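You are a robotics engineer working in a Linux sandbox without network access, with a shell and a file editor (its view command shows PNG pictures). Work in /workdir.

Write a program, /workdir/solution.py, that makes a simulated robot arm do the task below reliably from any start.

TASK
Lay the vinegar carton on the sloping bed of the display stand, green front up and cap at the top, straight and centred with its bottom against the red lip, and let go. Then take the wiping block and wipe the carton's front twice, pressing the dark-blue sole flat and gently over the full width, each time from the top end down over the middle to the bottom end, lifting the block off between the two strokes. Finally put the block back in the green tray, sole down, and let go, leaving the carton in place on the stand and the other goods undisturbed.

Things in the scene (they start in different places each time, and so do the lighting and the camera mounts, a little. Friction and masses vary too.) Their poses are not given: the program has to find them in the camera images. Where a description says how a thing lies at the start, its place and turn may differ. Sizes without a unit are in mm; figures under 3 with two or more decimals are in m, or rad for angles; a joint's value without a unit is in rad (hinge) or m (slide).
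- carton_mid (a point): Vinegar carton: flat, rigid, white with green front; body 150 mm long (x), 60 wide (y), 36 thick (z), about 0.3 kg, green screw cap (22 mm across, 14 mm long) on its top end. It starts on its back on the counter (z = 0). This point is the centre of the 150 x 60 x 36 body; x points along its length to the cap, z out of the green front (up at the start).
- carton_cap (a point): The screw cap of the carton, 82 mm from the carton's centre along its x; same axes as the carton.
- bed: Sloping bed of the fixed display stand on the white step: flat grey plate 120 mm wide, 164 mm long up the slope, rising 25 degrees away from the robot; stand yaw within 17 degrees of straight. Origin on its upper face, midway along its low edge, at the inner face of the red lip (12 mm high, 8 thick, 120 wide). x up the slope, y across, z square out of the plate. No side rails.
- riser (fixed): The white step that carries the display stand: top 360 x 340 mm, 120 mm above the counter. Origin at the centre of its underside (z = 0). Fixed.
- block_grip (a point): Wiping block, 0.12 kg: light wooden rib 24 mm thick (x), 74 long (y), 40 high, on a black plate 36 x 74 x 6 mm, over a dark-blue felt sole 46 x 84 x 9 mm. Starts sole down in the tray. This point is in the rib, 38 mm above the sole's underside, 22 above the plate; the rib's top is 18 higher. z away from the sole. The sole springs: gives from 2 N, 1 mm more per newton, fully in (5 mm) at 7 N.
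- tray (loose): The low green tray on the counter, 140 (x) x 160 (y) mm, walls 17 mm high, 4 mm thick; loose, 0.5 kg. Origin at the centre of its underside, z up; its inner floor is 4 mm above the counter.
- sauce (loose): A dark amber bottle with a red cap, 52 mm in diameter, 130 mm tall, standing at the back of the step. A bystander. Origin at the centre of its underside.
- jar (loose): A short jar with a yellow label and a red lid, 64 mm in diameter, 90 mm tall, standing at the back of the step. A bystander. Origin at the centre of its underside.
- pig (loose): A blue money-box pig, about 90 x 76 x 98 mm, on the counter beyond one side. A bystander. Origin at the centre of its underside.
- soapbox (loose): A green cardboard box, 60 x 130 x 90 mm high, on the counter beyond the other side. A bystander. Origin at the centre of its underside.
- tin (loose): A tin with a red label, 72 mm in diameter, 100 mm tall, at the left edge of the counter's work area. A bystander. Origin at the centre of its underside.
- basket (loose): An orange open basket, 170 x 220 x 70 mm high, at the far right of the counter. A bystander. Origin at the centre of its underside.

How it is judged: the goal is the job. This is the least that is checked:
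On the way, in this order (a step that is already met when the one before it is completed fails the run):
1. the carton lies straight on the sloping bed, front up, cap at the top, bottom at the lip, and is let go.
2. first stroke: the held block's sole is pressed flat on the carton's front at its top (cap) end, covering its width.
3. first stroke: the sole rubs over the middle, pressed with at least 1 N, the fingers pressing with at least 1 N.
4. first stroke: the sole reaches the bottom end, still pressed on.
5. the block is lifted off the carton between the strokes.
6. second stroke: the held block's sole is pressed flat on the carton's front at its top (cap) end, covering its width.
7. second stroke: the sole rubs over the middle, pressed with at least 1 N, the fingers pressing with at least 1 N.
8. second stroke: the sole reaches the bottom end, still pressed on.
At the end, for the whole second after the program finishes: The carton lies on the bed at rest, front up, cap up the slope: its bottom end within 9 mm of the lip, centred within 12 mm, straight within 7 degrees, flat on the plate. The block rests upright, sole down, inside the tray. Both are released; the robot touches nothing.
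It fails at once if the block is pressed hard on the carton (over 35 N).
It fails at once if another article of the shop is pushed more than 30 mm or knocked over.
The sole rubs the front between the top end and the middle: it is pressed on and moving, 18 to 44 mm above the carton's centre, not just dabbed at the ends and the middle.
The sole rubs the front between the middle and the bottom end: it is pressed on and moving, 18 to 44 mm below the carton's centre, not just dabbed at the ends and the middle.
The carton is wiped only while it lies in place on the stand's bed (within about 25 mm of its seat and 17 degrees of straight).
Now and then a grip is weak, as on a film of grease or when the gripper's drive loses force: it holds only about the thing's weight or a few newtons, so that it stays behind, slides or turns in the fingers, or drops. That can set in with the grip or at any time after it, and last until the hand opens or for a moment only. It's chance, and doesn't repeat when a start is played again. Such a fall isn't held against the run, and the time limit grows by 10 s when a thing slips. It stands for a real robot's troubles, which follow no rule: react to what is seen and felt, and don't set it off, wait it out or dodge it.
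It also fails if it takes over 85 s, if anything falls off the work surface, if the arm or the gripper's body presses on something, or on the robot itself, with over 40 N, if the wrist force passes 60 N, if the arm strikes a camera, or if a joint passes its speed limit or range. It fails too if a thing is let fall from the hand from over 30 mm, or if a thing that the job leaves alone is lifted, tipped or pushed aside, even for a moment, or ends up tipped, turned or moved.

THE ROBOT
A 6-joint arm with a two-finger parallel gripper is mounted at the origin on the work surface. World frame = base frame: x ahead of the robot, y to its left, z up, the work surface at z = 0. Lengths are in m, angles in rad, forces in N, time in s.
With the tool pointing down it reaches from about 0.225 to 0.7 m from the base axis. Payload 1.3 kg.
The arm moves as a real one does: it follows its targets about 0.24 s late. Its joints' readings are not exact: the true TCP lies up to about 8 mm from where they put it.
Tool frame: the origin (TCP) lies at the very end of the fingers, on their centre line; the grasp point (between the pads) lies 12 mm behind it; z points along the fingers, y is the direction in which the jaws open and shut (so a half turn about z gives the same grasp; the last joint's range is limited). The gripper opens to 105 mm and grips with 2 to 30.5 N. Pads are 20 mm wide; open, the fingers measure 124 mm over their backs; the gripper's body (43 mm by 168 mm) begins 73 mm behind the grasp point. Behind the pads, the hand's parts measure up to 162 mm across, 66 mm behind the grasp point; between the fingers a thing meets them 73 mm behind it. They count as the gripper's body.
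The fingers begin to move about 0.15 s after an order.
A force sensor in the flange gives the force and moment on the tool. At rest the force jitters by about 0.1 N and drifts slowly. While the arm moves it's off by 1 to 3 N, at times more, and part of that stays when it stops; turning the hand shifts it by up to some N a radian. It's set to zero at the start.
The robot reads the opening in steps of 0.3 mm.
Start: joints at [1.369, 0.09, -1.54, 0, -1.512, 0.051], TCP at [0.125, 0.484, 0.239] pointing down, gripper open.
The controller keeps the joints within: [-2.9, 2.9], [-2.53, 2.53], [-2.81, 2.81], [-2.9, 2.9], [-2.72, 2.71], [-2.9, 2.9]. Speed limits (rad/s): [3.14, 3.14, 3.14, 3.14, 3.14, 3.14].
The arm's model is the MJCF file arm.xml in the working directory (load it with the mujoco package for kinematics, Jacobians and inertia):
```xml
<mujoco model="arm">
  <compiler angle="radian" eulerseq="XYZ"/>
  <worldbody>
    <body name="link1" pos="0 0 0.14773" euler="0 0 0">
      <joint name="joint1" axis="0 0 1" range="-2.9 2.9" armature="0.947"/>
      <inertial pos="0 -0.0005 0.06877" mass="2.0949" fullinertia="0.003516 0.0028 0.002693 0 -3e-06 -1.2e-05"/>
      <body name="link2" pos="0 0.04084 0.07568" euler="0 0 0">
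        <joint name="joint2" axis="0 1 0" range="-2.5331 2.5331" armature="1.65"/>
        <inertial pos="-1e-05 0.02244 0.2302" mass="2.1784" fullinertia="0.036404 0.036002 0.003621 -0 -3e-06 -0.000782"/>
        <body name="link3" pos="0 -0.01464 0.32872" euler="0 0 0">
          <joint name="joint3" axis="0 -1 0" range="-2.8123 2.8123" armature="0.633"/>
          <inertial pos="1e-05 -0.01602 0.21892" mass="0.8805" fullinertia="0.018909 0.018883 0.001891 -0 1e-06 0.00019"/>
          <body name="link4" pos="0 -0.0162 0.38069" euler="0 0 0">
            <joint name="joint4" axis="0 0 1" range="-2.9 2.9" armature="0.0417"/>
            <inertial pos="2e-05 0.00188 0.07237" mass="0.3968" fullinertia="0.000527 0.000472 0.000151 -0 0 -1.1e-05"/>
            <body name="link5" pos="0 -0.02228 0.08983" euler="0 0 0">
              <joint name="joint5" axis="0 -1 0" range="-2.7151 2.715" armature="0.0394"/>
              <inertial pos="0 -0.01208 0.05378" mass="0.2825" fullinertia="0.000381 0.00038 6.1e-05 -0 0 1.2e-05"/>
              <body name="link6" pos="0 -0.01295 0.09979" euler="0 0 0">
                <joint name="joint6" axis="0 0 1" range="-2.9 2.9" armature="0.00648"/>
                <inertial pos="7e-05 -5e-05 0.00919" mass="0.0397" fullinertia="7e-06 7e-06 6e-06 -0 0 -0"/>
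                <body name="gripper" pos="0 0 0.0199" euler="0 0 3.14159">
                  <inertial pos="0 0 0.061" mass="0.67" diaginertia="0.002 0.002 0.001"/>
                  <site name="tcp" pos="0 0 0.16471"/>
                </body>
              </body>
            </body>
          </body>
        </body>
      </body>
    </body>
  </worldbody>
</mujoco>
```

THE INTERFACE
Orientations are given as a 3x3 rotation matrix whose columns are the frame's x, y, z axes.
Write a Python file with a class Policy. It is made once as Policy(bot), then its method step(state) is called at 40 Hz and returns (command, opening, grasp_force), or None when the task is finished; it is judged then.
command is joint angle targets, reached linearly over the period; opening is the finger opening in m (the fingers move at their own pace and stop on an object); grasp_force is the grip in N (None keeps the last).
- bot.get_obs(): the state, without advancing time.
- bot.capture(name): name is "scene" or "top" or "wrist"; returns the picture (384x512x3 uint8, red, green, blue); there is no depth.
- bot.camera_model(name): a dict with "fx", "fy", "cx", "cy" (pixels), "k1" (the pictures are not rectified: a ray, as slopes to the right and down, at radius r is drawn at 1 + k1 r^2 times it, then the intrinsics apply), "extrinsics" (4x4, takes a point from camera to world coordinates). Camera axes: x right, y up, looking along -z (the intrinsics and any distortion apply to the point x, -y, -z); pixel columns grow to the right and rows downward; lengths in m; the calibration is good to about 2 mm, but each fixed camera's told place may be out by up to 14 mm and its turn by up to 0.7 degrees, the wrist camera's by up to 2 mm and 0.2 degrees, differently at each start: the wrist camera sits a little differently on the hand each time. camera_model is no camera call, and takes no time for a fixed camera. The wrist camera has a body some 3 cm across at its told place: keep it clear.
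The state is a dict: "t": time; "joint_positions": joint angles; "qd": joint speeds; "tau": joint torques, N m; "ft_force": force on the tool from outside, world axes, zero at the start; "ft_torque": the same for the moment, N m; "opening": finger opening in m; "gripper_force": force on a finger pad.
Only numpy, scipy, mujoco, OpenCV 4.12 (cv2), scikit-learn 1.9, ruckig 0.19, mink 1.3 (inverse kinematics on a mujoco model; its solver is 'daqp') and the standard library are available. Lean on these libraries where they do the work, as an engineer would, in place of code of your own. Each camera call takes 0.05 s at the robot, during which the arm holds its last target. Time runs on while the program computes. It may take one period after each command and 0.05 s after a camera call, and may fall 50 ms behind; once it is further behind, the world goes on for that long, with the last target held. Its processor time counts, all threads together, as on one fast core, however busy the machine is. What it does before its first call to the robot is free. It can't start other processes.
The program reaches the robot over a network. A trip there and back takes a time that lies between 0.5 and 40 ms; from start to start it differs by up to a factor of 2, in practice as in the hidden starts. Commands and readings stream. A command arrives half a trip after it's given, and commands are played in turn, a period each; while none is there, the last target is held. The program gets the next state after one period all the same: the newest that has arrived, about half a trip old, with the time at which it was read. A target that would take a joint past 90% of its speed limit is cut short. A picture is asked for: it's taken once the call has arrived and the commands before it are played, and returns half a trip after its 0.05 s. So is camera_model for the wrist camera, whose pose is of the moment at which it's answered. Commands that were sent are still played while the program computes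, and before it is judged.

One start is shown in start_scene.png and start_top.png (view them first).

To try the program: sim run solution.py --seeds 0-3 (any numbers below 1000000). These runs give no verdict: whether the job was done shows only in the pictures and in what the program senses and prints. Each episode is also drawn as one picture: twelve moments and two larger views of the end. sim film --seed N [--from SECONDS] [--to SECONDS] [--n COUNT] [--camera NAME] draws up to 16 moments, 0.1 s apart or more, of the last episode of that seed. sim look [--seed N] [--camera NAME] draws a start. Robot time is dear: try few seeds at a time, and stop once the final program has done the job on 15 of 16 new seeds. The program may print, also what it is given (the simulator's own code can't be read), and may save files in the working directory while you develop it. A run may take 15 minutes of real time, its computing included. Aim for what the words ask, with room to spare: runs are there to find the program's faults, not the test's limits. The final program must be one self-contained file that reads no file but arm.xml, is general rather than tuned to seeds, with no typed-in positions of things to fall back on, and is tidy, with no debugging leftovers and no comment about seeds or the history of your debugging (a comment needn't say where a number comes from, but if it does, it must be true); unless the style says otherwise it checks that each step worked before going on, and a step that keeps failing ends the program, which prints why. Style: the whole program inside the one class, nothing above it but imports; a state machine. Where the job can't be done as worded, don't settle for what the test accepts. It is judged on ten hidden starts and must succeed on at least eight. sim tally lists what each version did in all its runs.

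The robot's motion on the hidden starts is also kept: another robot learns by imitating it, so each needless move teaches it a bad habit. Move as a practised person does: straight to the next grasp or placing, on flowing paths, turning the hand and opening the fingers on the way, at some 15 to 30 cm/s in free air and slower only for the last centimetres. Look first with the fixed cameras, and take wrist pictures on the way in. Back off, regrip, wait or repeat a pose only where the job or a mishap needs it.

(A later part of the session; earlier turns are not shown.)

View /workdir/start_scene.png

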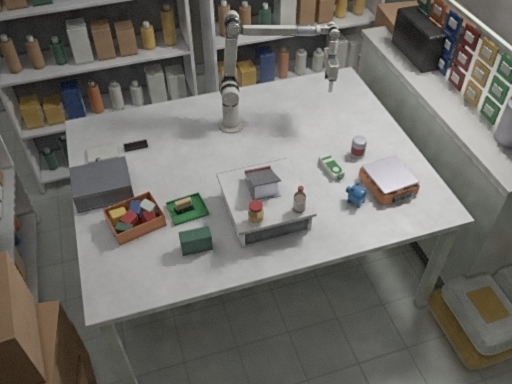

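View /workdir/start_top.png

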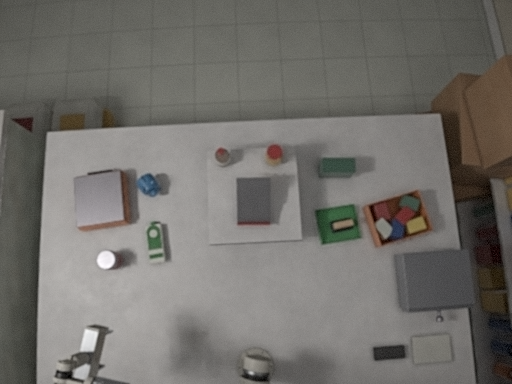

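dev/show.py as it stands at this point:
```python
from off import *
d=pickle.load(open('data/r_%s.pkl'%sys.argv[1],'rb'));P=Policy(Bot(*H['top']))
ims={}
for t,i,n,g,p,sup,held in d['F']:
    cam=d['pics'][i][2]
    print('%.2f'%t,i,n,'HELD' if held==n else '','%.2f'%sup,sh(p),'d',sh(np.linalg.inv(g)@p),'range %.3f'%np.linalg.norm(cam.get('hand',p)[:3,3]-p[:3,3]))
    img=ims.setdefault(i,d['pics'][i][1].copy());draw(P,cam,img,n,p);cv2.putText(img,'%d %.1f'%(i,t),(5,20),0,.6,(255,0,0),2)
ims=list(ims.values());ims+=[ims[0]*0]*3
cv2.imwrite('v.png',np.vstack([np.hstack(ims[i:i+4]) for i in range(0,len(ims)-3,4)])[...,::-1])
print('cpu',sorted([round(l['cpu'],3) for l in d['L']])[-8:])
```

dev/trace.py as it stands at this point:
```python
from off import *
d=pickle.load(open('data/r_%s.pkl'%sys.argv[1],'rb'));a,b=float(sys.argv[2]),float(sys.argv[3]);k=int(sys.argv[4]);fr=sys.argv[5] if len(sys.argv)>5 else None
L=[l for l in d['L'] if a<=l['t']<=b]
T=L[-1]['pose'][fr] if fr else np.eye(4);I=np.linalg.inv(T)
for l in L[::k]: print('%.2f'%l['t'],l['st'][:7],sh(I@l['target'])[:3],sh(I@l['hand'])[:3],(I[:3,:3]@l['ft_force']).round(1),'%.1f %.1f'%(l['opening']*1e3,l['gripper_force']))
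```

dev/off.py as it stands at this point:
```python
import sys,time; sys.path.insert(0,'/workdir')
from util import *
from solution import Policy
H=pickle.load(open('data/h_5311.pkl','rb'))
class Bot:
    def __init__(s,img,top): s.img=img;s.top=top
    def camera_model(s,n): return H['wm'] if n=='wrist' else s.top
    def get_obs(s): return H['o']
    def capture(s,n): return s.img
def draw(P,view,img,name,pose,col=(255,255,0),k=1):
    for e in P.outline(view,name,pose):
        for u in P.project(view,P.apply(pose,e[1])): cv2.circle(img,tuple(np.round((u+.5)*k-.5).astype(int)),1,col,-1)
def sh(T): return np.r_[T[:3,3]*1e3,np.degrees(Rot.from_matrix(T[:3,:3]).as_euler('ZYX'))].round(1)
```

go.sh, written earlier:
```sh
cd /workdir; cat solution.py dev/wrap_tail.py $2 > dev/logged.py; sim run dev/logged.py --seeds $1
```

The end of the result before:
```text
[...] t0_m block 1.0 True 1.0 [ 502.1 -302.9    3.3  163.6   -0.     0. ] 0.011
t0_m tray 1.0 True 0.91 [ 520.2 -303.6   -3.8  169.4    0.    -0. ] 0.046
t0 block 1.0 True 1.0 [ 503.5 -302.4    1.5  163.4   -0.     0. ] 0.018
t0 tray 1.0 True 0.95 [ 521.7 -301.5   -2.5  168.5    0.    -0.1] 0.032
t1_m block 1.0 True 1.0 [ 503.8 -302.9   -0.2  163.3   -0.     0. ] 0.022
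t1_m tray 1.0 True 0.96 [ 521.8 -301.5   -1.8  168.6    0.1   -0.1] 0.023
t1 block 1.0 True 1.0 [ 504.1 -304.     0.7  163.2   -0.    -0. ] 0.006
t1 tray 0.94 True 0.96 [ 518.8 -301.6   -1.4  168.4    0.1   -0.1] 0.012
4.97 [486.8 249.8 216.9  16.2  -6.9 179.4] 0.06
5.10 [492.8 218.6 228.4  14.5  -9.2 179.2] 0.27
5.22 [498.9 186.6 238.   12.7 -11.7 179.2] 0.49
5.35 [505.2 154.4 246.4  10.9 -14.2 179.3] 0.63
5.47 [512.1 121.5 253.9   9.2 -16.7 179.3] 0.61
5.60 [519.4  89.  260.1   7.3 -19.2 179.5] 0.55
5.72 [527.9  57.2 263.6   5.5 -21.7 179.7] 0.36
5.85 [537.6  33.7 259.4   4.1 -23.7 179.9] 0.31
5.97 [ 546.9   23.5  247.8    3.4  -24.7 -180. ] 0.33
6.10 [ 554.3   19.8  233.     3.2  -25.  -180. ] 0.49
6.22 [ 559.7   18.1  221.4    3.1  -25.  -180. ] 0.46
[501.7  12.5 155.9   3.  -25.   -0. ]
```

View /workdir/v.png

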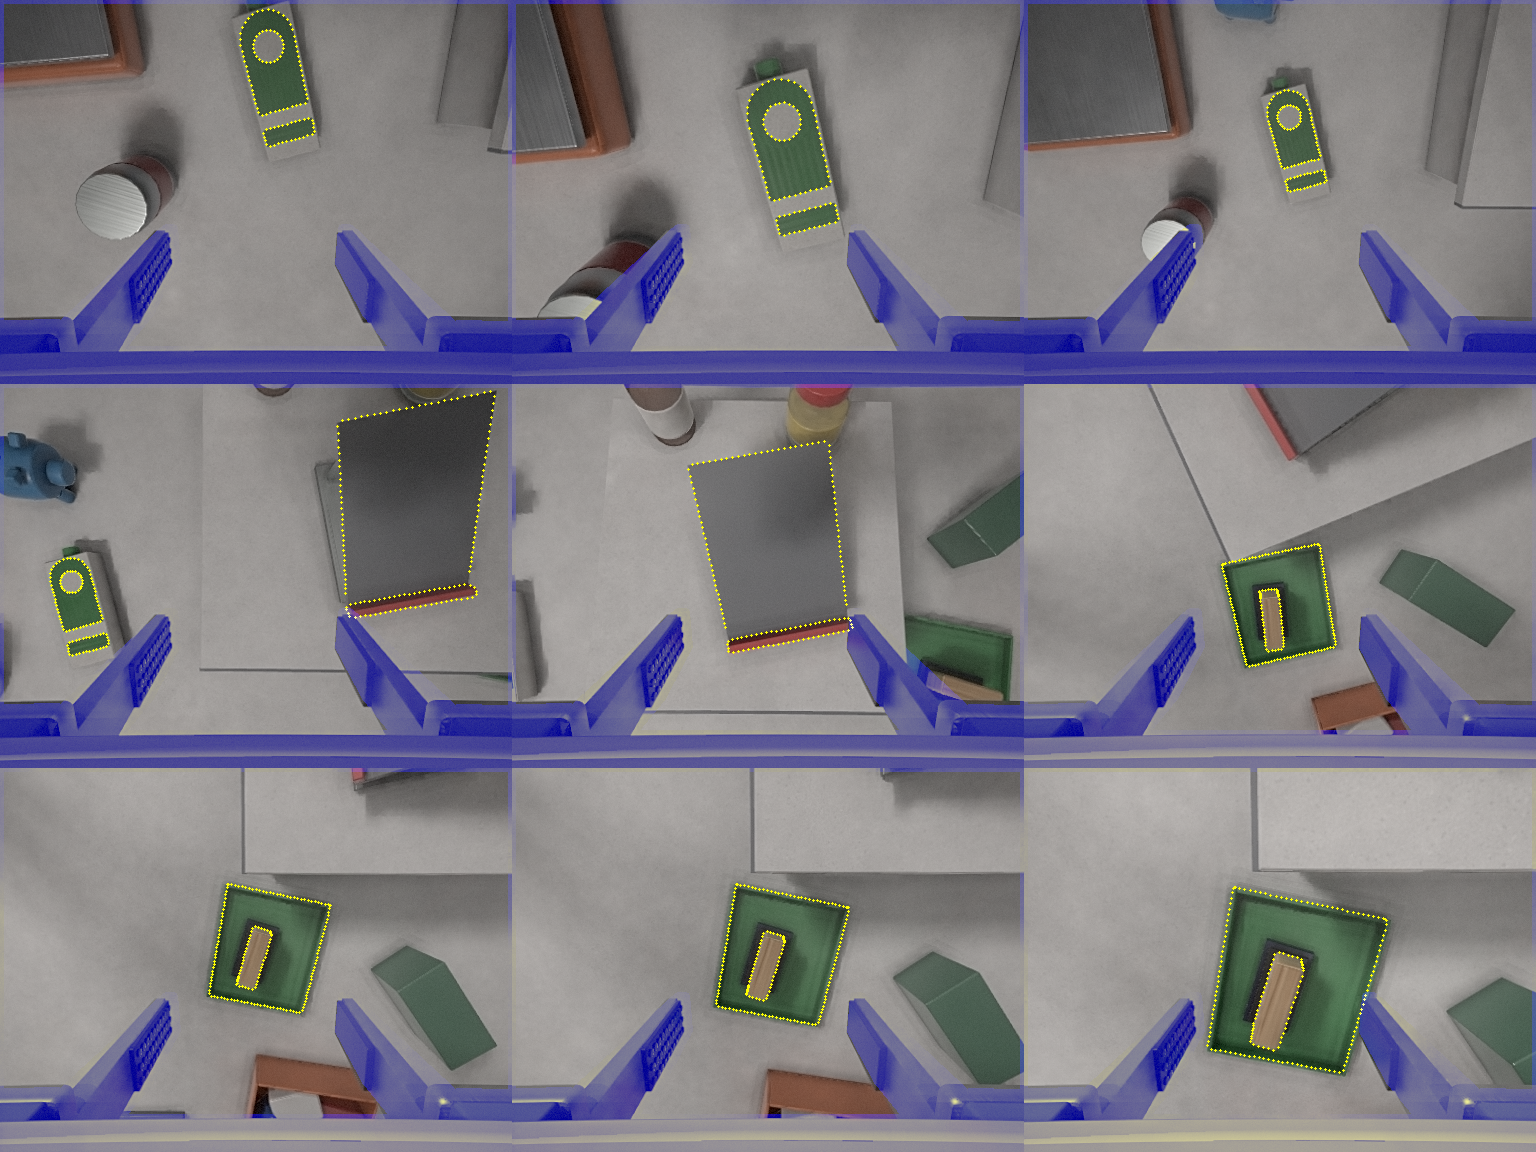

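```bash
cd /workdir; bash dev/go.sh 0-1; python dev/show.py 481+344
```

View /workdir/v.png

```text
seed 0: ran (28.53 s, 0.32 s of it while the program computed)
  peaks (forces smoothed over 0.04 s; joint_speed as a share of its limit): {'wrist_N': 8.19, 'joint_speed': 0.22}
  printed:
    Done after 27.2 s.
    log 481+344 [(0.0, 'survey'), (0.2, 'pick_carton'), (3.4, 'place_carton'), (8.1, 'pick_block'), (11.7, 'wipe'), (17.8, 'wipe'), (22.4, 'return_block'), (26.2, 'withdraw'), (27.2, 'end')]
seed 1: ran (27.66 s, 0.13 s of it while the program computed)
  peaks (forces smoothed over 0.04 s; joint_speed as a share of its limit): {'wrist_N': 8.43, 'joint_speed': 0.39}
  printed:
    Done after 26.3 s.
    log 538+345 [(0.0, 'survey'), (0.2, 'pick_carton'), (3.6, 'place_carton'), (8.5, 'pick_block'), (12.3, 'wipe'), (17.7, 'wipe'), (21.8, 'return_block'), (25.3, 'withdraw'), (26.3, 'end')]
seed 0 drawn, picture: /workdir/pics/film_13_0.png
seed 1 drawn, picture: /workdir/pics/film_13_1.png
2 run
1.77 1 carton  1.00 [471.  338.9  35.9  21.   -0.    0. ] d [-0.8 -1.4 -0.1  3.  -0.   0. ] range 0.194
2.35 2 carton  1.00 [469.6 340.6  37.   21.2  -0.    0. ] d [-0.7  2.   1.1  0.2 -0.   0. ] range 0.099
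4.06 3 carton HELD 1.00 [466.5 338.7  73.1  21.3   0.   -0.1] d [ 0.3  0.1  3.1  0.1 -0.7  0.1] range 0.020
5.58 4 carton HELD 1.00 [497.8 149.8 314.1  10.7 -14.4  -0.7] d [ 0. -0.  0.  0. -0. -0.] range 0.020
5.58 4 bed  1.00 [505.3  18.2 155.    3.1 -25.   -0. ] d [-0.7 -0.3 -0.6  0.  -0.  -0. ] range 0.192
6.23 5 carton HELD 1.00 [535.9  29.5 278.6   3.6 -24.6  -0. ] d [-0.  0. -0. -0.  0. -0.] range 0.020
6.23 5 bed  1.00 [506.6  17.9 155.6   3.  -25.   -0. ] d [ 1.4 -0.4 -0.  -0.  -0.  -0. ] range 0.112
8.71 6 carton  1.00 [559.1  20.6 217.9   3.2 -25.5   0.1] d [ 1.3  0.2 -1.7  0.1 -0.3  0.2] range 0.012
8.71 6 bed  0.94 [506.3  17.8 156.7   3.2 -25.1  -0. ] d [ 0.2 -0.1  1.2  0.1 -0.   0.1] range 0.084
10.02 7 block  1.00 [ 508.6 -317.4    0.8   -3.1    0.    -0. ] d [-0.7  0.5 -2.2 -0.1  0.  -0. ] range 0.240
10.02 7 tray  0.97 [ 496.8 -320.9   -2.    -1.7   -0.    -0. ] d [ 0.2 -1.5  1.2 -1.7 -0.  -0. ] range 0.244
10.59 8 block  1.00 [ 511.  -314.     1.1   -2.9    0.    -0. ] d [ 2.3  3.5  0.3  0.2 -0.  -0. ] range 0.146
12.34 9 block HELD 0.72 [ 508.2 -312.3   31.3   -1.9    0.2   -0.7] d [-0.2  0.  -2.4  0.9 -0.4 -1. ] range 0.029
12.34 9 block HELD 0.67 [ 508.3 -311.2   27.3   -1.8    0.1    0.3] d [-0.1  1.2  3.6  1.  -0.5 -0. ] range 0.033
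12.34 9 block HELD 0.71 [ 507.8 -319.9   36.9   -1.9    0.3  -13.6] d [-0.3  1.4  2.6  0.9 -0.4  0.4] range 0.025
12.34 9 block HELD 0.44 [ 508.9 -305.6   35.1   -2.8    0.6   15.1] d [ 0.1 -2.7  0.8  0.1  0.   0.5] range 0.026
12.34 9 block HELD 0.66 [ 507.1 -329.2   40.9   -1.3    0.6  -27.9] d [-0.5  0.3  3.1  1.4 -0.7  0.5] range 0.026
12.34 9 block HELD 0.50 [ 509.8 -295.    40.3   -3.     0.9   28.7] d [ 0.4 -0.2  2.  -0.3  0.3 -0.2] range 0.027
13.97 10 block HELD 0.70 [566.  -47.1 284.9   0.7 -20.    0.5] d [ 0.7  0.1 -0.2 -1.3  0.2 -0.3] range 0.029
13.97 10 block HELD 0.62 [567.8 -45.5 279.1   1.4 -20.1   1.2] d [ 0.5  1.5  3.7 -0.7  0.1  0.7] range 0.036
13.97 10 block HELD 0.54 [564.8 -55.  288.1   1.3 -20.2 -13.6] d [ 0.6  1.9  2.8 -0.9 -0.   0.2] range 0.027
13.97 10 block HELD 0.51 [565.8 -41.  285.2   1.  -20.1  11.1] d [ 0.6 -4.2 -0.5 -1.   0.1 -3.9] range 0.030
13.97 10 block HELD 0.47 [563.6 -64.7 290.8   1.7 -19.8 -28.5] d [ 0.1  1.3  2.8 -0.5  0.2 -0.3] range 0.028
13.97 10 block HELD 0.50 [562.9 -29.7 291.2   1.8 -20.6  29. ] d [ 0.1 -1.3  1.8 -0.   0.  -0. ] range 0.029
13.97 10 bed  0.91 [509.7  19.4 156.6   2.6 -25.1  -0. ] d [ 3.1  1.4 -1.5 -0.5  0.  -0.2] range 0.176
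13.97 10 carton  1.00 [562.4  24.4 217.9   2.9 -25.5   0.1] d [ 3.2  3.6 -1.6 -0.2 -0.  -0.1] range 0.120
18.43 11 block HELD 0.70 [520.8  22.8 216.5   3.1 -25.7   0. ] d [ 0.1  0.  -0.7  0.1 -0.2 -0.1] range 0.030
18.43 11 block HELD 0.66 [522.8  24.3 211.7   3.4 -25.7   0.8] d [-0.1  1.2  4.1  0.4 -0.2  0.8] range 0.035
18.43 11 block HELD 0.63 [519.4  14.7 219.9   3.4 -25.6 -14.2] d [-0.2  1.7  2.7  0.4 -0.1  0.1] range 0.027
18.43 11 block HELD 0.51 [519.8  28.6 218.8   2.3 -25.4  11.3] d [ 0.4 -4.1  1.1 -0.6 -0.1 -3.5] range 0.029
18.43 11 block HELD 0.61 [518.    4.9 223.8   3.4 -25.6 -28.6] d [-0.2  0.6  3.7  0.2 -0.1  0.1] range 0.028
18.43 11 block HELD 0.60 [517.3  40.1 223.6   2.4 -24.7  29.5] d [ 0.9 -1.4  2.  -0.7  0.3  0.4] range 0.029
22.98 12 block HELD 0.70 [498.   21.3 206.1   3.  -24.6   0.2] d [-0.   0.1 -0.4 -0.   0.   0.1] range 0.031
22.98 12 block HELD 0.66 [499.9  22.7 201.5   3.2 -24.7   1. ] d [-0.   1.2  4.7  0.2 -0.1  0.9] range 0.036
22.98 12 block HELD 0.54 [496.5  13.1 209.9   3.3 -24.7 -14.1] d [-0.1  1.7  3.5  0.2 -0.   0.2] range 0.027
22.98 12 block HELD 0.41 [497.3  27.  207.2   2.4 -24.4  11.2] d [ 0.2 -4.6  0.3 -0.4  0.1 -3.5] range 0.030
22.98 12 block HELD 0.53 [496.3   3.4 210.9   4.  -24.7 -29.8] d [-0.4  2.1  1.8  0.6 -0.4 -0.9] range 0.030
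22.98 12 block HELD 0.60 [495.   38.6 212.7   2.2 -23.8  29.4] d [ 0.9 -1.8  1.8 -0.8  0.3  0.3] range 0.030
22.98 12 bed  0.95 [507.7  18.3 159.9   3.1 -25.1  -0. ] d [-0.4 -1.   3.7  0.4 -0.   0.2] range 0.077
22.98 12 carton  1.00 [562.9  23.  220.3   3.3 -25.5   0.1] d [ 1.4 -1.4  2.   0.3 -0.   0.1] range 0.079
24.44 13 block HELD 0.62 [ 496.5 -288.9  155.4   -0.1   -2.9   -0.2] d [-0.3 -0.1  0.1  1.  -0.5 -0.1] range 0.030
24.44 13 block HELD 0.64 [ 496.8 -287.4  149.8   -0.5   -2.7    0.9] d [-0.1  1.3  4.4  0.7 -0.3  1. ] range 0.036
24.44 13 block HELD 0.60 [ 496.4 -296.8  158.7   -0.5   -2.7  -14.3] d [-0.1  2.   2.9  0.4 -0.3  0. ] range 0.028
24.44 13 block HELD 0.44 [ 496.3 -283.   156.6    0.2   -3.1   10.8] d [-0.5 -4.6  0.8  1.5 -0.3 -3.5] range 0.030
24.44 13 block HELD 0.55 [ 495.6 -306.5  164.    -0.1   -2.4  -28.4] d [-0.5  0.6  5.   0.8 -0.2  0.3] range 0.027
24.44 13 block HELD 0.00 [ 496.8 -268.6  161.2   -1.3   -2.3   28.6] d [ 0.  0. -0.  0.  0. -0.] range 0.033
24.44 13 tray  0.92 [ 497.6 -320.    -9.6   -1.2   -0.    -0. ] d [-1.2 -1.2 -7.6  0.5  0.   0. ] range 0.198
27.23 14 block  1.00 [ 499.7 -325.4    2.6   -1.4   -1.4   -5.7] d [ 1.6 -5.  11.5 -0.2 -1.4 -5.6] range 0.104
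cpu [0.033, 0.035, 0.048, 0.051, 0.068, 0.068, 0.106, 0.107]
```

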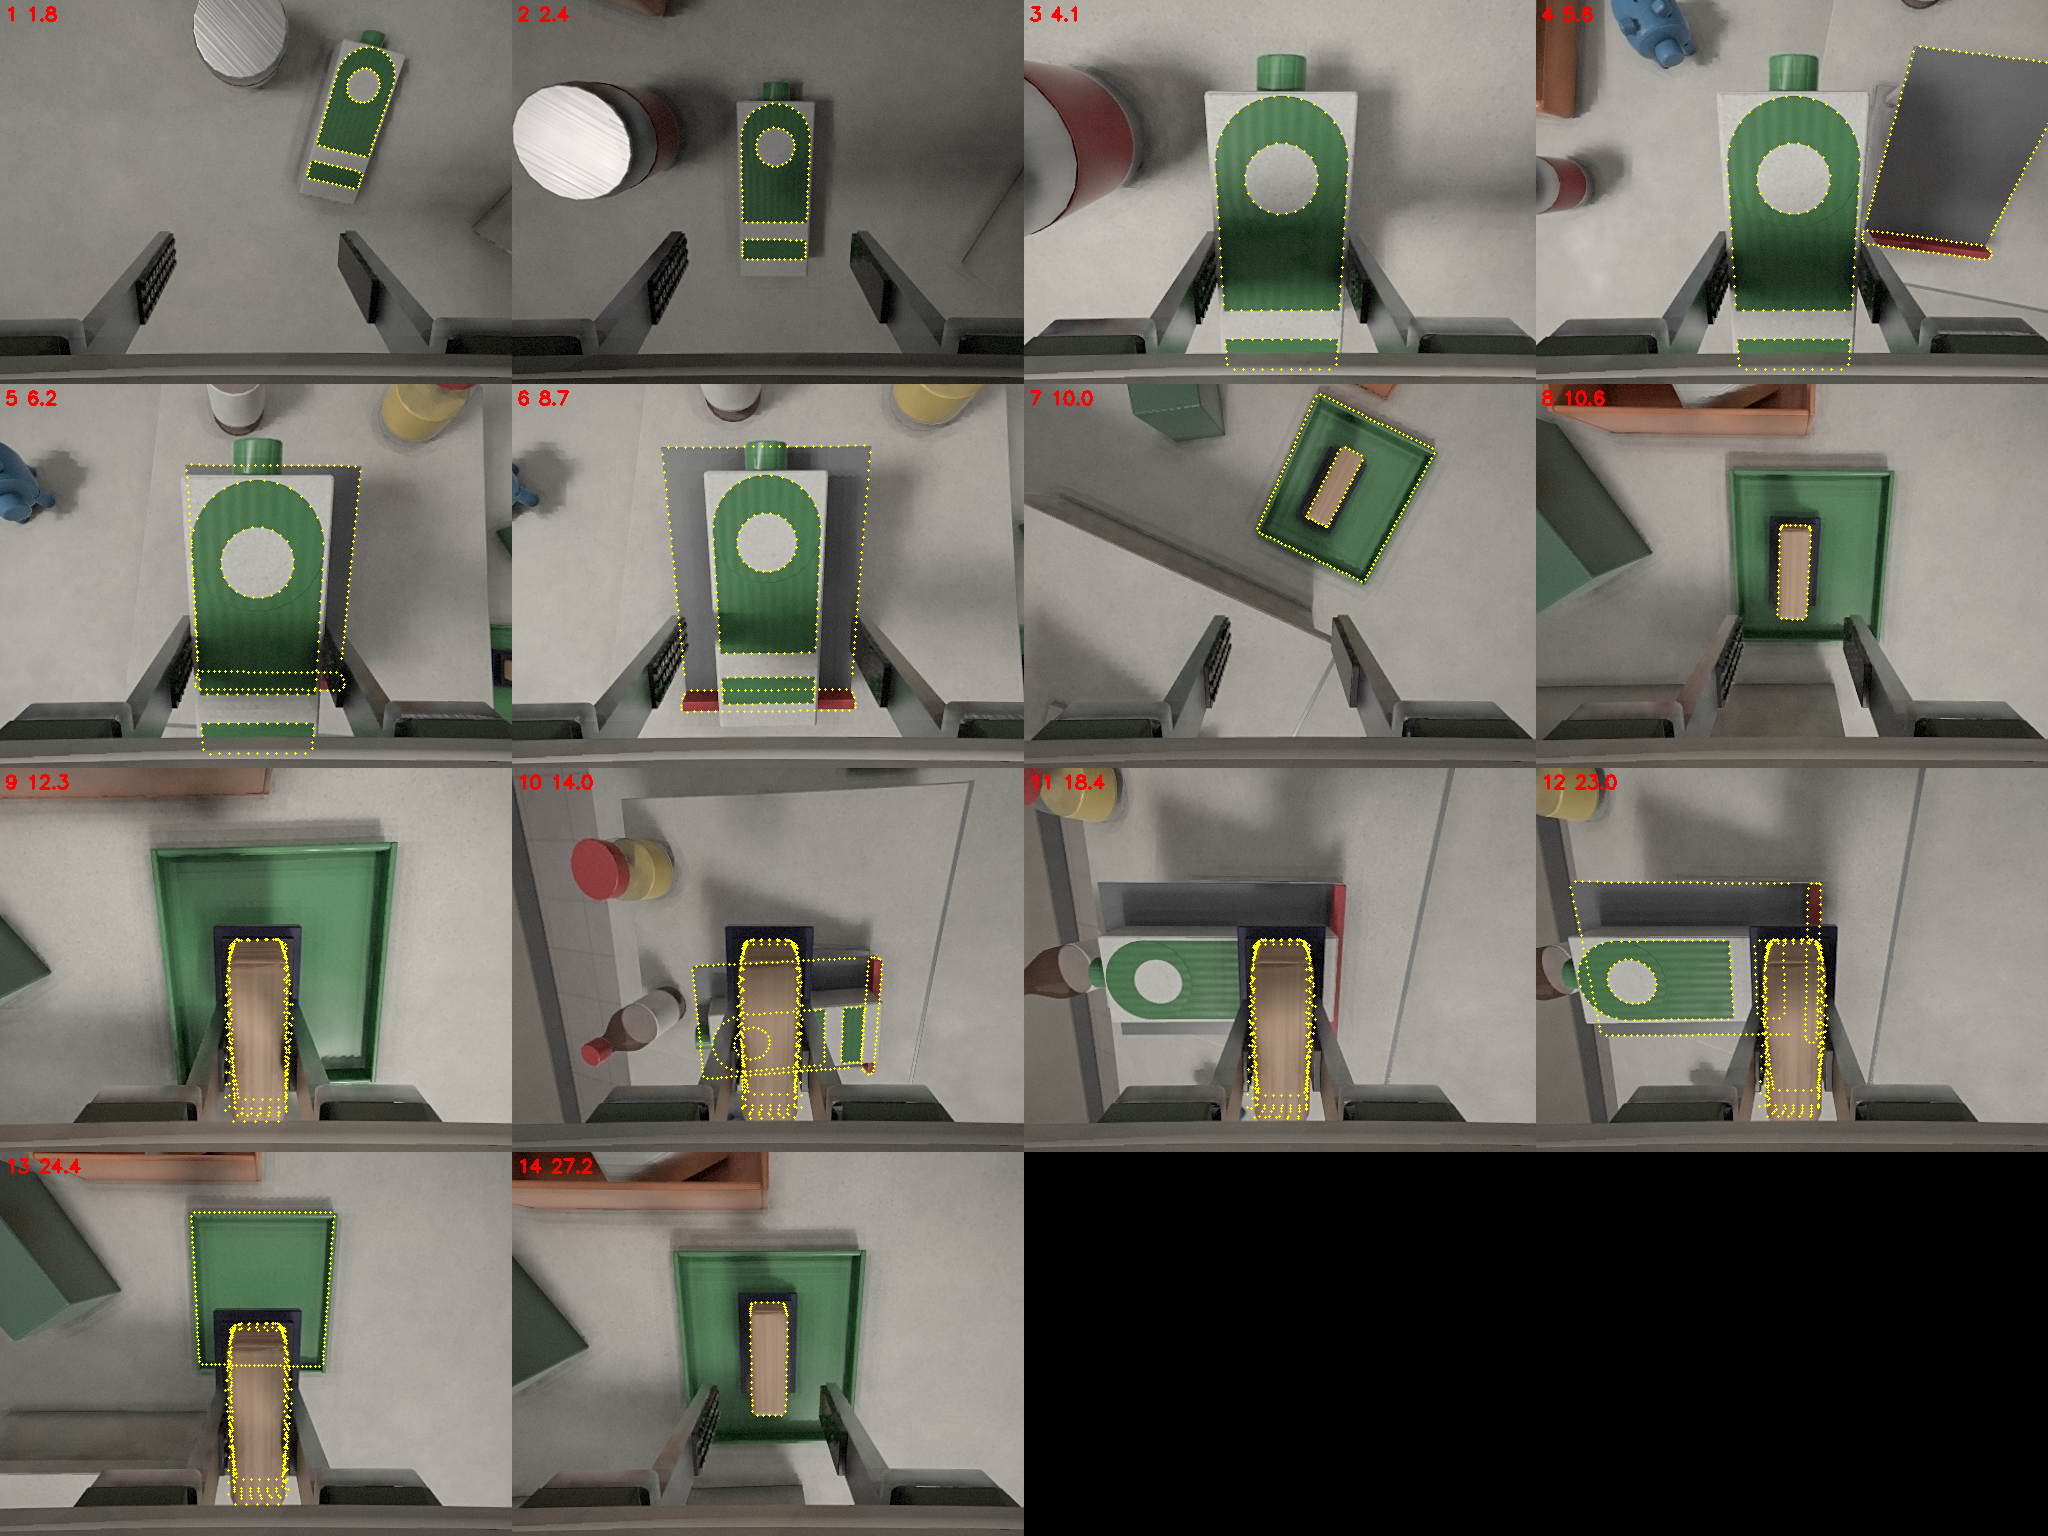

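```bash
cd /workdir; python dev/trace.py 481+344 6.4 8.3 3 bed;python dev/trace.py 481+344 13.8 22.6 4 carton; python dev/trace.py 481+344 24.8 26.4 4; python - <<'E'
import sys;sys.path.insert(0,'dev')
from off import *
d=pickle.load(open('data/r_481+344.pkl','rb'));P=Policy(Bot(*H['top']));o=[]
for i in (9,11,13):
    f=[f for f in d['F'] if f[1]==i][0];cam=d['pics'][i][2]
    big=cv2.resize(d['pics'][i][1],None,fx=4,fy=4,interpolation=cv2.INTER_CUBIC);draw(P,cam,big,'block',f[4],k=4)
    for u in P.project(cam,P.apply(f[4],P.edge_points(((-.023,-.042,0),(.023,.042,.009))))): cv2.circle(big,tuple(((u+.5)*4).astype(int)),2,(255,0,0),-1)
    o.append(big[560:1450,750:1300])
cv2.imwrite('v.png',np.hstack(o)[...,::-1])
E
```

View /workdir/v.png

```text
6.41 place_c [79.9 -0.1 21.3] [78.9  3.5 46.4] [ 2.8 -5.  -2.2] 59.9 28.0
6.48 place_c [79.9 -0.1 19.8] [79.5  2.4 38.9] [ 2.6 -5.1 -1.9] 59.9 28.0
6.56 place_c [79.9 -0.1 18.9] [79.7  1.6 32.2] [ 2.  -5.8 -2.3] 59.9 28.0
6.63 place_c [79.9 -0.1 18. ] [79.6  0.9 27. ] [ 2.9 -4.7 -2.3] 59.9 28.0
6.71 place_c [79.9 -0.1 17.1] [79.7  0.5 23.5] [ 3.3 -4.6 -2.5] 59.9 28.0
6.78 place_c [79.9 -0.1 16.2] [79.8  0.3 21.3] [ 2.6 -4.9 -2. ] 59.9 28.0
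6.86 place_c [79.9 -0.1 15.3] [80.   0.1 19.8] [ 2.7 -4.8 -2. ] 59.9 28.0
6.93 place_c [79.9 -0.1 14.4] [80.  -0.  18.5] [ 3.2 -4.7 -1.7] 59.9 28.0
7.01 place_c [79.9 -0.1 13.5] [80.  -0.1 17.3] [ 2.9 -5.1 -1.9] 59.9 28.0
7.08 place_c [79.9 -0.1 12.6] [80.  -0.1 16.3] [ 3.1 -4.9 -2.3] 59.9 28.0
7.16 place_c [79.9 -0.1 11.7] [80.  -0.1 15.4] [ 2.4 -4.5  0.2] 59.9 28.0
7.23 place_c [79.3 -0.1 16.3] [80.3 -0.1 14.9] [ 1.4 -4.6  2.2] 59.9 28.0
7.31 place_c [78.  -0.1 16.3] [80.4 -0.1 14.7] [ 0.2 -5.   5.9] 59.9 28.0
7.38 place_c [76.6 -0.1 16.3] [80.4 -0.1 14.7] [ 0.2 -5.3  6. ] 59.9 28.0
7.46 place_c [75.3 -0.1 16.3] [80.4 -0.1 14.7] [ 1.6 -4.8  6.4] 59.9 28.0
7.53 place_c [73.9 -0.1 16.3] [80.3 -0.1 14.8] [ 5.5 -4.4  1.6] 59.9 28.0
7.61 place_c [72.6 -0.1 16.3] [78.7 -0.2 14.8] [ 5.  -4.6  1.3] 59.9 28.0
7.68 place_c [71.2 -0.1 16.3] [76.7 -0.3 14.9] [ 4.6 -4.7  1.3] 59.9 28.0
7.76 place_c [69.9 -0.1 16.3] [74.7 -0.3 15. ] [ 4.9 -4.4  0.6] 59.9 28.0
7.83 place_c [73.1 -0.3 15.2] [74.1 -0.3 15.2] [ 9.7 -4.1 -3.8] 59.9 28.0
7.91 place_c [73.1 -0.3 15.2] [73.9 -0.3 15.8] [11.5 -4.2 -5.2] 59.9 28.0
7.98 place_c [73.1 -0.3 15.2] [73.9 -0.4 16.1] [11.  -4.9 -5.4] 59.9 28.0
8.06 place_c [73.1 -0.3 15.2] [72.6 -0.4 15.7] [ 4.5 -4.6 -0.3] 64.8 0.0
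8.13 pick_bl [73.1 -0.3 15.7] [72.4 -0.4 15.6] [ 5.1 -4.8 -0.1] 78.0 0.0
8.21 pick_bl [73.1 -0.3 19.3] [72.4 -0.4 15.6] [ 5.  -4.7  0.7] 82.7 0.0
8.28 pick_bl [73.1 -0.3 26.9] [72.3 -0.4 15.6] [ 4.9 -4.8  0.3] 83.7 0.0
13.82 wipe [ 46.2 -27.1  96.9] [ 21.9 -97.2  84.8] [ -2.6 -12.4  -0.7] 23.8 27.9
14.07 wipe [54.3 -5.4 91.1] [ 44.1 -36.2  94.8] [ -0.6 -10.2   0. ] 23.8 27.9
14.18 wipe [56.5 -1.7 70.1] [ 48.3 -24.1  95.7] [ -1.7 -10.9   0.2] 23.8 27.9
14.28 wipe [56.8 -0.9 54. ] [ 52.4 -14.7  92.5] [ -1.7 -11.6  -0.3] 23.8 27.9
14.38 wipe [56.7 -0.9 42.7] [56.  -7.9 83.6] [ -1.  -11.7   0.7] 23.8 27.9
14.47 wipe [56.6 -0.9 35.8] [57.2 -4.1 69.7] [ -1.  -10.9  -0. ] 23.8 27.9
14.57 wipe [56.6 -0.9 33.4] [57.2 -2.5 55.9] [ -1.  -11.2  -0.2] 23.8 27.9
14.68 wipe [56.6 -0.9 32.2] [56.7 -1.8 45.1] [ -1.2 -10.7  -0.9] 23.8 27.9
14.78 wipe [56.6 -0.9 31. ] [56.6 -1.4 38.7] [ -0.8 -11.   -0.2] 23.8 27.9
14.88 wipe [56.6 -0.9 29.8] [56.8 -1.2 35.3] [ -1.2 -11.4  -0.5] 23.8 27.9
14.97 wipe [56.6 -0.9 28.6] [56.9 -1.1 33.1] [ -1.4 -10.8  -0.2] 23.8 28.0
15.07 wipe [56.6 -0.9 27.4] [56.9 -1.  31.4] [ -1.3 -11.1   0.2] 23.8 27.9
15.18 wipe [56.6 -0.9 26.2] [56.8 -1.  29.9] [ -1.3 -11.    0.3] 23.8 27.9
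15.28 wipe [56.6 -0.9 25. ] [56.7 -1.  28.5] [ -1.1 -11.2  -0.2] 23.8 27.9
15.38 wipe [56.6 -0.9 23.8] [56.7 -0.9 27.3] [ -1.2 -11.3  -0.3] 23.8 27.9
15.47 wipe [56.6 -0.9 22.6] [56.7 -0.9 26. ] [ -1.5 -11.2  -0.3] 23.8 27.9
15.57 wipe [56.6 -0.9 21.4] [56.7 -0.9 24.8] [ -1.2 -11.5   0.2] 23.8 27.9
15.68 wipe [56.6 -0.9 20.2] [56.7 -0.9 23.5] [ -0.5 -11.1  -0.5] 23.8 27.9
15.78 wipe [56.6 -0.9 19. ] [56.6 -0.9 22.3] [ -1.2 -10.7  -0.7] 23.8 27.9
15.88 wipe [56.6 -0.9 19.2] [56.9 -0.9 21.8] [ -2.2 -10.8   2.8] 23.8 27.9
15.97 wipe [56.6 -0.9 19.2] [57.1 -0.9 21. ] [ -2.7 -10.1   3.3] 23.8 27.9
16.07 wipe [56.5 -0.9 19.2] [57.2 -0.9 20.5] [ -2.6 -10.6   4. ] 23.8 27.9
16.18 wipe [54.  -0.9 19.1] [57.2 -0.9 20.2] [ -2.5 -10.4   4.2] 23.8 27.9
16.27 wipe [48.6 -0.9 19. ] [57.2 -0.9 19.8] [ -1.2 -10.4   4.6] 23.8 27.9
16.38 wipe [40.3 -0.9 19. ] [56.3 -0.9 18.6] [  0.7 -11.1   5.5] 23.8 27.9
16.48 wipe [31.3 -0.9 19.1] [52.4 -1.  18. ] [  1.9 -10.5   5.6] 23.8 27.9
16.57 wipe [22.3 -0.9 19.2] [46.3 -1.2 18. ] [  1.4 -11.1   5.6] 23.8 27.9
16.68 wipe [13.3 -0.9 19.3] [38.7 -1.2 18.1] [  1.6 -10.7   6. ] 23.8 27.9
16.77 wipe [ 4.3 -0.9 19.4] [30.2 -1.2 18.1] [  1.4 -11.    5.7] 23.8 27.9
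16.88 wipe [-4.7 -0.9 19.6] [21.5 -1.2 18.2] [  2.1 -11.2   5.5] 23.8 27.9
16.98 wipe [-13.7  -0.9  19.6] [12.5 -1.2 18.3] [  1.1 -11.    5.6] 23.8 28.0
17.07 wipe [-22.7  -0.9  19.7] [ 3.5 -1.2 18.4] [  2.  -11.    5.6] 23.8 28.0
17.18 wipe [-31.7  -0.9  19.8] [-5.5 -1.2 18.5] [  1.4 -10.8   5.4] 23.8 28.0
17.27 wipe [-40.7  -0.9  19.9] [-14.5  -1.2  18.6] [  1.9 -11.2   5. ] 23.8 28.0
17.38 wipe [-49.   -0.9  19.9] [-23.6  -1.2  18.7] [  1.1 -11.4   4.6] 23.8 28.0
17.48 wipe [-54.6  -0.9  19.9] [-33.   -1.1  18.9] [  1.3 -10.5   4. ] 23.8 28.0
17.57 wipe [-57.2  -0.9  19.9] [-41.9  -1.   19.2] [  0.4 -10.5   4.1] 23.8 28.0
17.68 wipe [-57.4  -0.9  19.8] [-48.9  -1.   19.5] [  0.4 -10.6   4.5] 23.8 28.0
17.77 wipe [-57.4  -0.9  19.8] [-53.4  -0.9  19.6] [  0.8 -10.5   4.3] 23.8 28.0
17.88 wipe [-57.3  -0.9  22.3] [-55.5  -0.9  19.7] [  0.9 -10.7   3.9] 23.8 28.0
17.98 wipe [-55.6  -0.9  31.3] [-56.5  -0.9  19.9] [  1.  -10.7   4.3] 23.8 28.0
18.07 wipe [-46.6  -0.9  44.5] [-57.1  -0.9  21.3] [  1.  -10.5   2.5] 23.8 28.0
18.18 wipe [-29.4  -0.9  54. ] [-60.6  -0.9  23.9] [ -2.1 -11.1  -2.2] 23.8 27.9
18.27 wipe [-9.9 -0.9 58.5] [-55.2  -0.8  32.8] [ -2.3 -11.2  -1.7] 23.8 27.9
18.46 wipe [10.  -1.  60.4] [-26.3  -0.1  52.9] [ -1.5 -11.1  -0.4] 23.8 27.9
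18.56 wipe [29.9 -1.  59.8] [-13.1   0.2  57.3] [ -2.4 -10.9   0.6] 23.8 27.9
18.66 wipe [45.8 -1.  54.4] [-0.5  0.6 59.6] [ -2.1 -10.7  -1.5] 23.8 27.9
18.76 wipe [54.2 -1.  45.4] [15.7  0.9 60.4] [ -1.2 -10.8   0.3] 23.8 27.9
18.86 wipe [56.5 -1.  37.8] [31.6  1.  58. ] [ -1.1 -10.   -0.4] 23.8 27.9
18.96 wipe [56.7 -1.  34.3] [42.4  1.  52. ] [ -1.  -10.9  -0.3] 23.8 27.9
19.06 wipe [56.7 -1.  33.3] [48.7  0.9 44.8] [ -1.3 -11.3  -0.2] 23.8 28.0
19.16 wipe [56.7 -1.  32.1] [52.2  0.4 39.2] [ -1.8 -10.9  -0. ] 23.8 27.9
19.26 wipe [56.7 -1.  30.9] [54.2 -0.2 35.9] [ -1.9 -10.7  -0.3] 23.8 27.9
19.36 wipe [56.7 -1.  29.7] [55.4 -0.6 33.8] [ -2.6 -11.3  -0.9] 23.8 27.9
19.46 wipe [56.7 -1.  28.5] [56.  -0.9 32.2] [ -1.6 -10.8  -0.1] 23.8 27.9
19.56 wipe [56.7 -1.  27.3] [56.3 -1.  30.8] [ -0.8 -10.8  -0.2] 23.8 27.9
19.66 wipe [56.7 -1.  26.1] [56.5 -1.  29.5] [ -1.3 -10.1   0.1] 23.8 27.9
19.76 wipe [56.7 -1.  24.9] [56.8 -1.  28.4] [ -1.3 -10.8  -0.3] 23.8 27.9
19.86 wipe [56.7 -1.  23.7] [57.  -1.  27.3] [ -1.3 -11.   -0. ] 23.8 28.0
19.96 wipe [56.7 -1.  22.5] [57.3 -1.  26.3] [ -1.2 -10.8   0.2] 23.8 27.9
20.06 wipe [56.7 -1.  21.3] [57.5 -1.  25.2] [ -1.  -10.9  -0.3] 23.8 27.9
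20.16 wipe [56.7 -1.  20.1] [57.7 -1.  24.2] [ -1.  -10.8  -0.3] 23.8 27.9
20.26 wipe [56.7 -1.  18.9] [58.  -1.  23.2] [ -1.1 -10.8  -0.3] 23.8 27.9
20.36 wipe [56.7 -1.  17.7] [58.2 -1.  22.2] [ -2.2 -10.5   1.7] 23.8 27.9
20.46 wipe [56.7 -1.  19.3] [58.4 -1.  21.6] [ -2.3 -10.9   2.6] 23.8 27.9
20.56 wipe [56.7 -1.  19.3] [58.3 -1.  20.8] [ -1.4 -10.6   3.2] 23.8 27.9
20.66 wipe [56.2 -1.  19.2] [58.3 -1.  20.6] [ -1.  -10.4   3.2] 23.8 27.9
20.76 wipe [53. -1. 19.] [58.3 -1.  20.5] [  0.1 -10.5   3.4] 23.8 27.9
20.86 wipe [46.8 -1.  18.9] [57.7 -1.  19.9] [  1.1 -11.3   4.5] 23.8 28.0
20.96 wipe [38.1 -1.  18.9] [55.1 -1.1 17.9] [  2.  -11.1   5.8] 23.8 28.0
21.06 wipe [29.1 -1.  19. ] [50.8 -1.2 17.7] [  1.5 -11.6   6.1] 23.8 28.0
21.16 wipe [20.1 -1.  19.2] [44.2 -1.3 17.7] [  2.  -11.2   5.9] 23.8 28.0
21.26 wipe [11.1 -1.  19.3] [36.3 -1.6 17.8] [  2.3 -11.2   5.7] 23.8 28.0
21.36 wipe [ 2.1 -1.  19.4] [27.8 -1.8 17.9] [  2.  -11.    6.6] 23.8 28.0
21.46 wipe [-6.9 -1.  19.5] [18.9 -2.  18. ] [  1.  -10.6   5.4] 23.8 28.0
21.56 wipe [-15.9  -1.   19.6] [10.  -2.2 18.1] [  1.  -10.9   5.1] 23.8 28.0
21.66 wipe [-24.9  -1.   19.7] [ 1.  -2.4 18.2] [  1.1 -10.3   5.1] 23.8 28.0
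21.76 wipe [-33.9  -1.   19.7] [-8.1 -2.7 18.3] [  2.  -10.3   5.8] 23.8 28.0
21.86 wipe [-42.9  -1.   19.8] [-17.1  -3.   18.4] [  1.9 -11.8   5.7] 23.8 28.0
21.96 wipe [-50.7  -1.   19.9] [-26.2  -3.1  18.4] [  1.6 -10.3   5. ] 23.8 28.0
22.06 wipe [-55.5  -1.   20. ] [-35.1  -3.   18.5] [  1.5 -11.3   5.6] 23.8 28.0
22.16 wipe [-57.3  -1.   20.1] [-43.3  -3.   18.6] [  0.7 -10.9   5.1] 23.8 28.0
22.26 wipe [-57.3  -1.   20.1] [-49.6  -3.   18.7] [  1.  -11.2   5.5] 23.8 28.0
22.36 return_ [-57.3  -1.   20.2] [-53.6  -2.8  18.9] [  1.2 -10.8   5.3] 23.8 28.0
22.46 return_ [-57.3  -1.   22.7] [-55.7  -2.4  19.2] [  1.2 -11.4   4.6] 23.8 28.0
22.56 return_ [-57.2  -1.   31.9] [-56.8  -2.   19.6] [  1.  -12.6   4.1] 23.8 28.0
24.80 return_ [ 497.5 -322.    59. ] [ 499.6 -321.8  118. ] [ -1.5 -10.8  -0.3] 23.8 28.0
24.90 return_ [ 497.5 -322.    46.4] [ 499.  -323.1   97. ] [ -1.1 -10.8  -1. ] 23.8 28.0
25.00 return_ [ 497.5 -322.    38.4] [ 498.7 -323.6   78. ] [ -1.6 -11.5  -1.4] 23.8 28.0
25.10 return_ [ 497.5 -322.    34.8] [ 498.6 -323.7   62.5] [ -1.3 -11.   -1.3] 23.8 28.0
25.20 return_ [ 497.5 -322.    33.7] [ 498.2 -323.2   50.2] [ -1.  -11.3  -0.7] 23.8 28.0
25.30 return_ [ 497.5 -322.    32.5] [ 497.8 -322.7   42.1] [ -1.2 -11.2  -0.9] 23.8 28.0
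25.40 return_ [ 497.5 -322.    31.3] [ 497.8 -322.4   37.7] [ -0.7 -11.3  -0.8] 23.8 28.0
25.50 return_ [ 497.5 -322.    30.1] [ 497.9 -322.3   35.1] [ -0.9 -10.9  -0.7] 23.8 28.0
25.60 return_ [ 497.5 -322.    28.9] [ 497.9 -322.2   33.2] [ -0.8 -11.6  -0.9] 23.8 28.0
25.70 return_ [ 497.5 -322.    27.7] [ 497.8 -322.1   31.6] [ -1.2 -11.4  -0.2] 23.8 28.0
25.80 return_ [ 497.5 -322.    26.5] [ 497.7 -322.    30.1] [ -1.4 -11.2  -0.6] 23.8 28.0
25.90 return_ [ 497.5 -322.    25.3] [ 497.6 -322.    28.8] [ -1.1 -10.8  -0.7] 23.8 28.0
26.00 return_ [ 497.9 -322.2   28.1] [ 497.9 -322.2   28.1] [ -1.3 -10.5   2.1] 23.8 28.0
26.10 return_ [ 497.9 -322.2   28.1] [ 498.2 -322.4   27.5] [ -1.6 -10.7   2.8] 23.8 28.0
26.20 return_ [ 497.9 -322.2   28.1] [ 498.1 -322.4   27.4] [ -1.4 -11.5   0.4] 25.5 0.0
26.30 withdra [ 497.9 -322.2   28.7] [ 498.  -322.3   27.2] [ -0.9 -11.1   0. ] 43.1 0.0
26.40 withdra [ 497.9 -322.2   34.4] [ 498.  -322.3   27.2] [ -1.1 -11.1   0.4] 50.9 0.0
```

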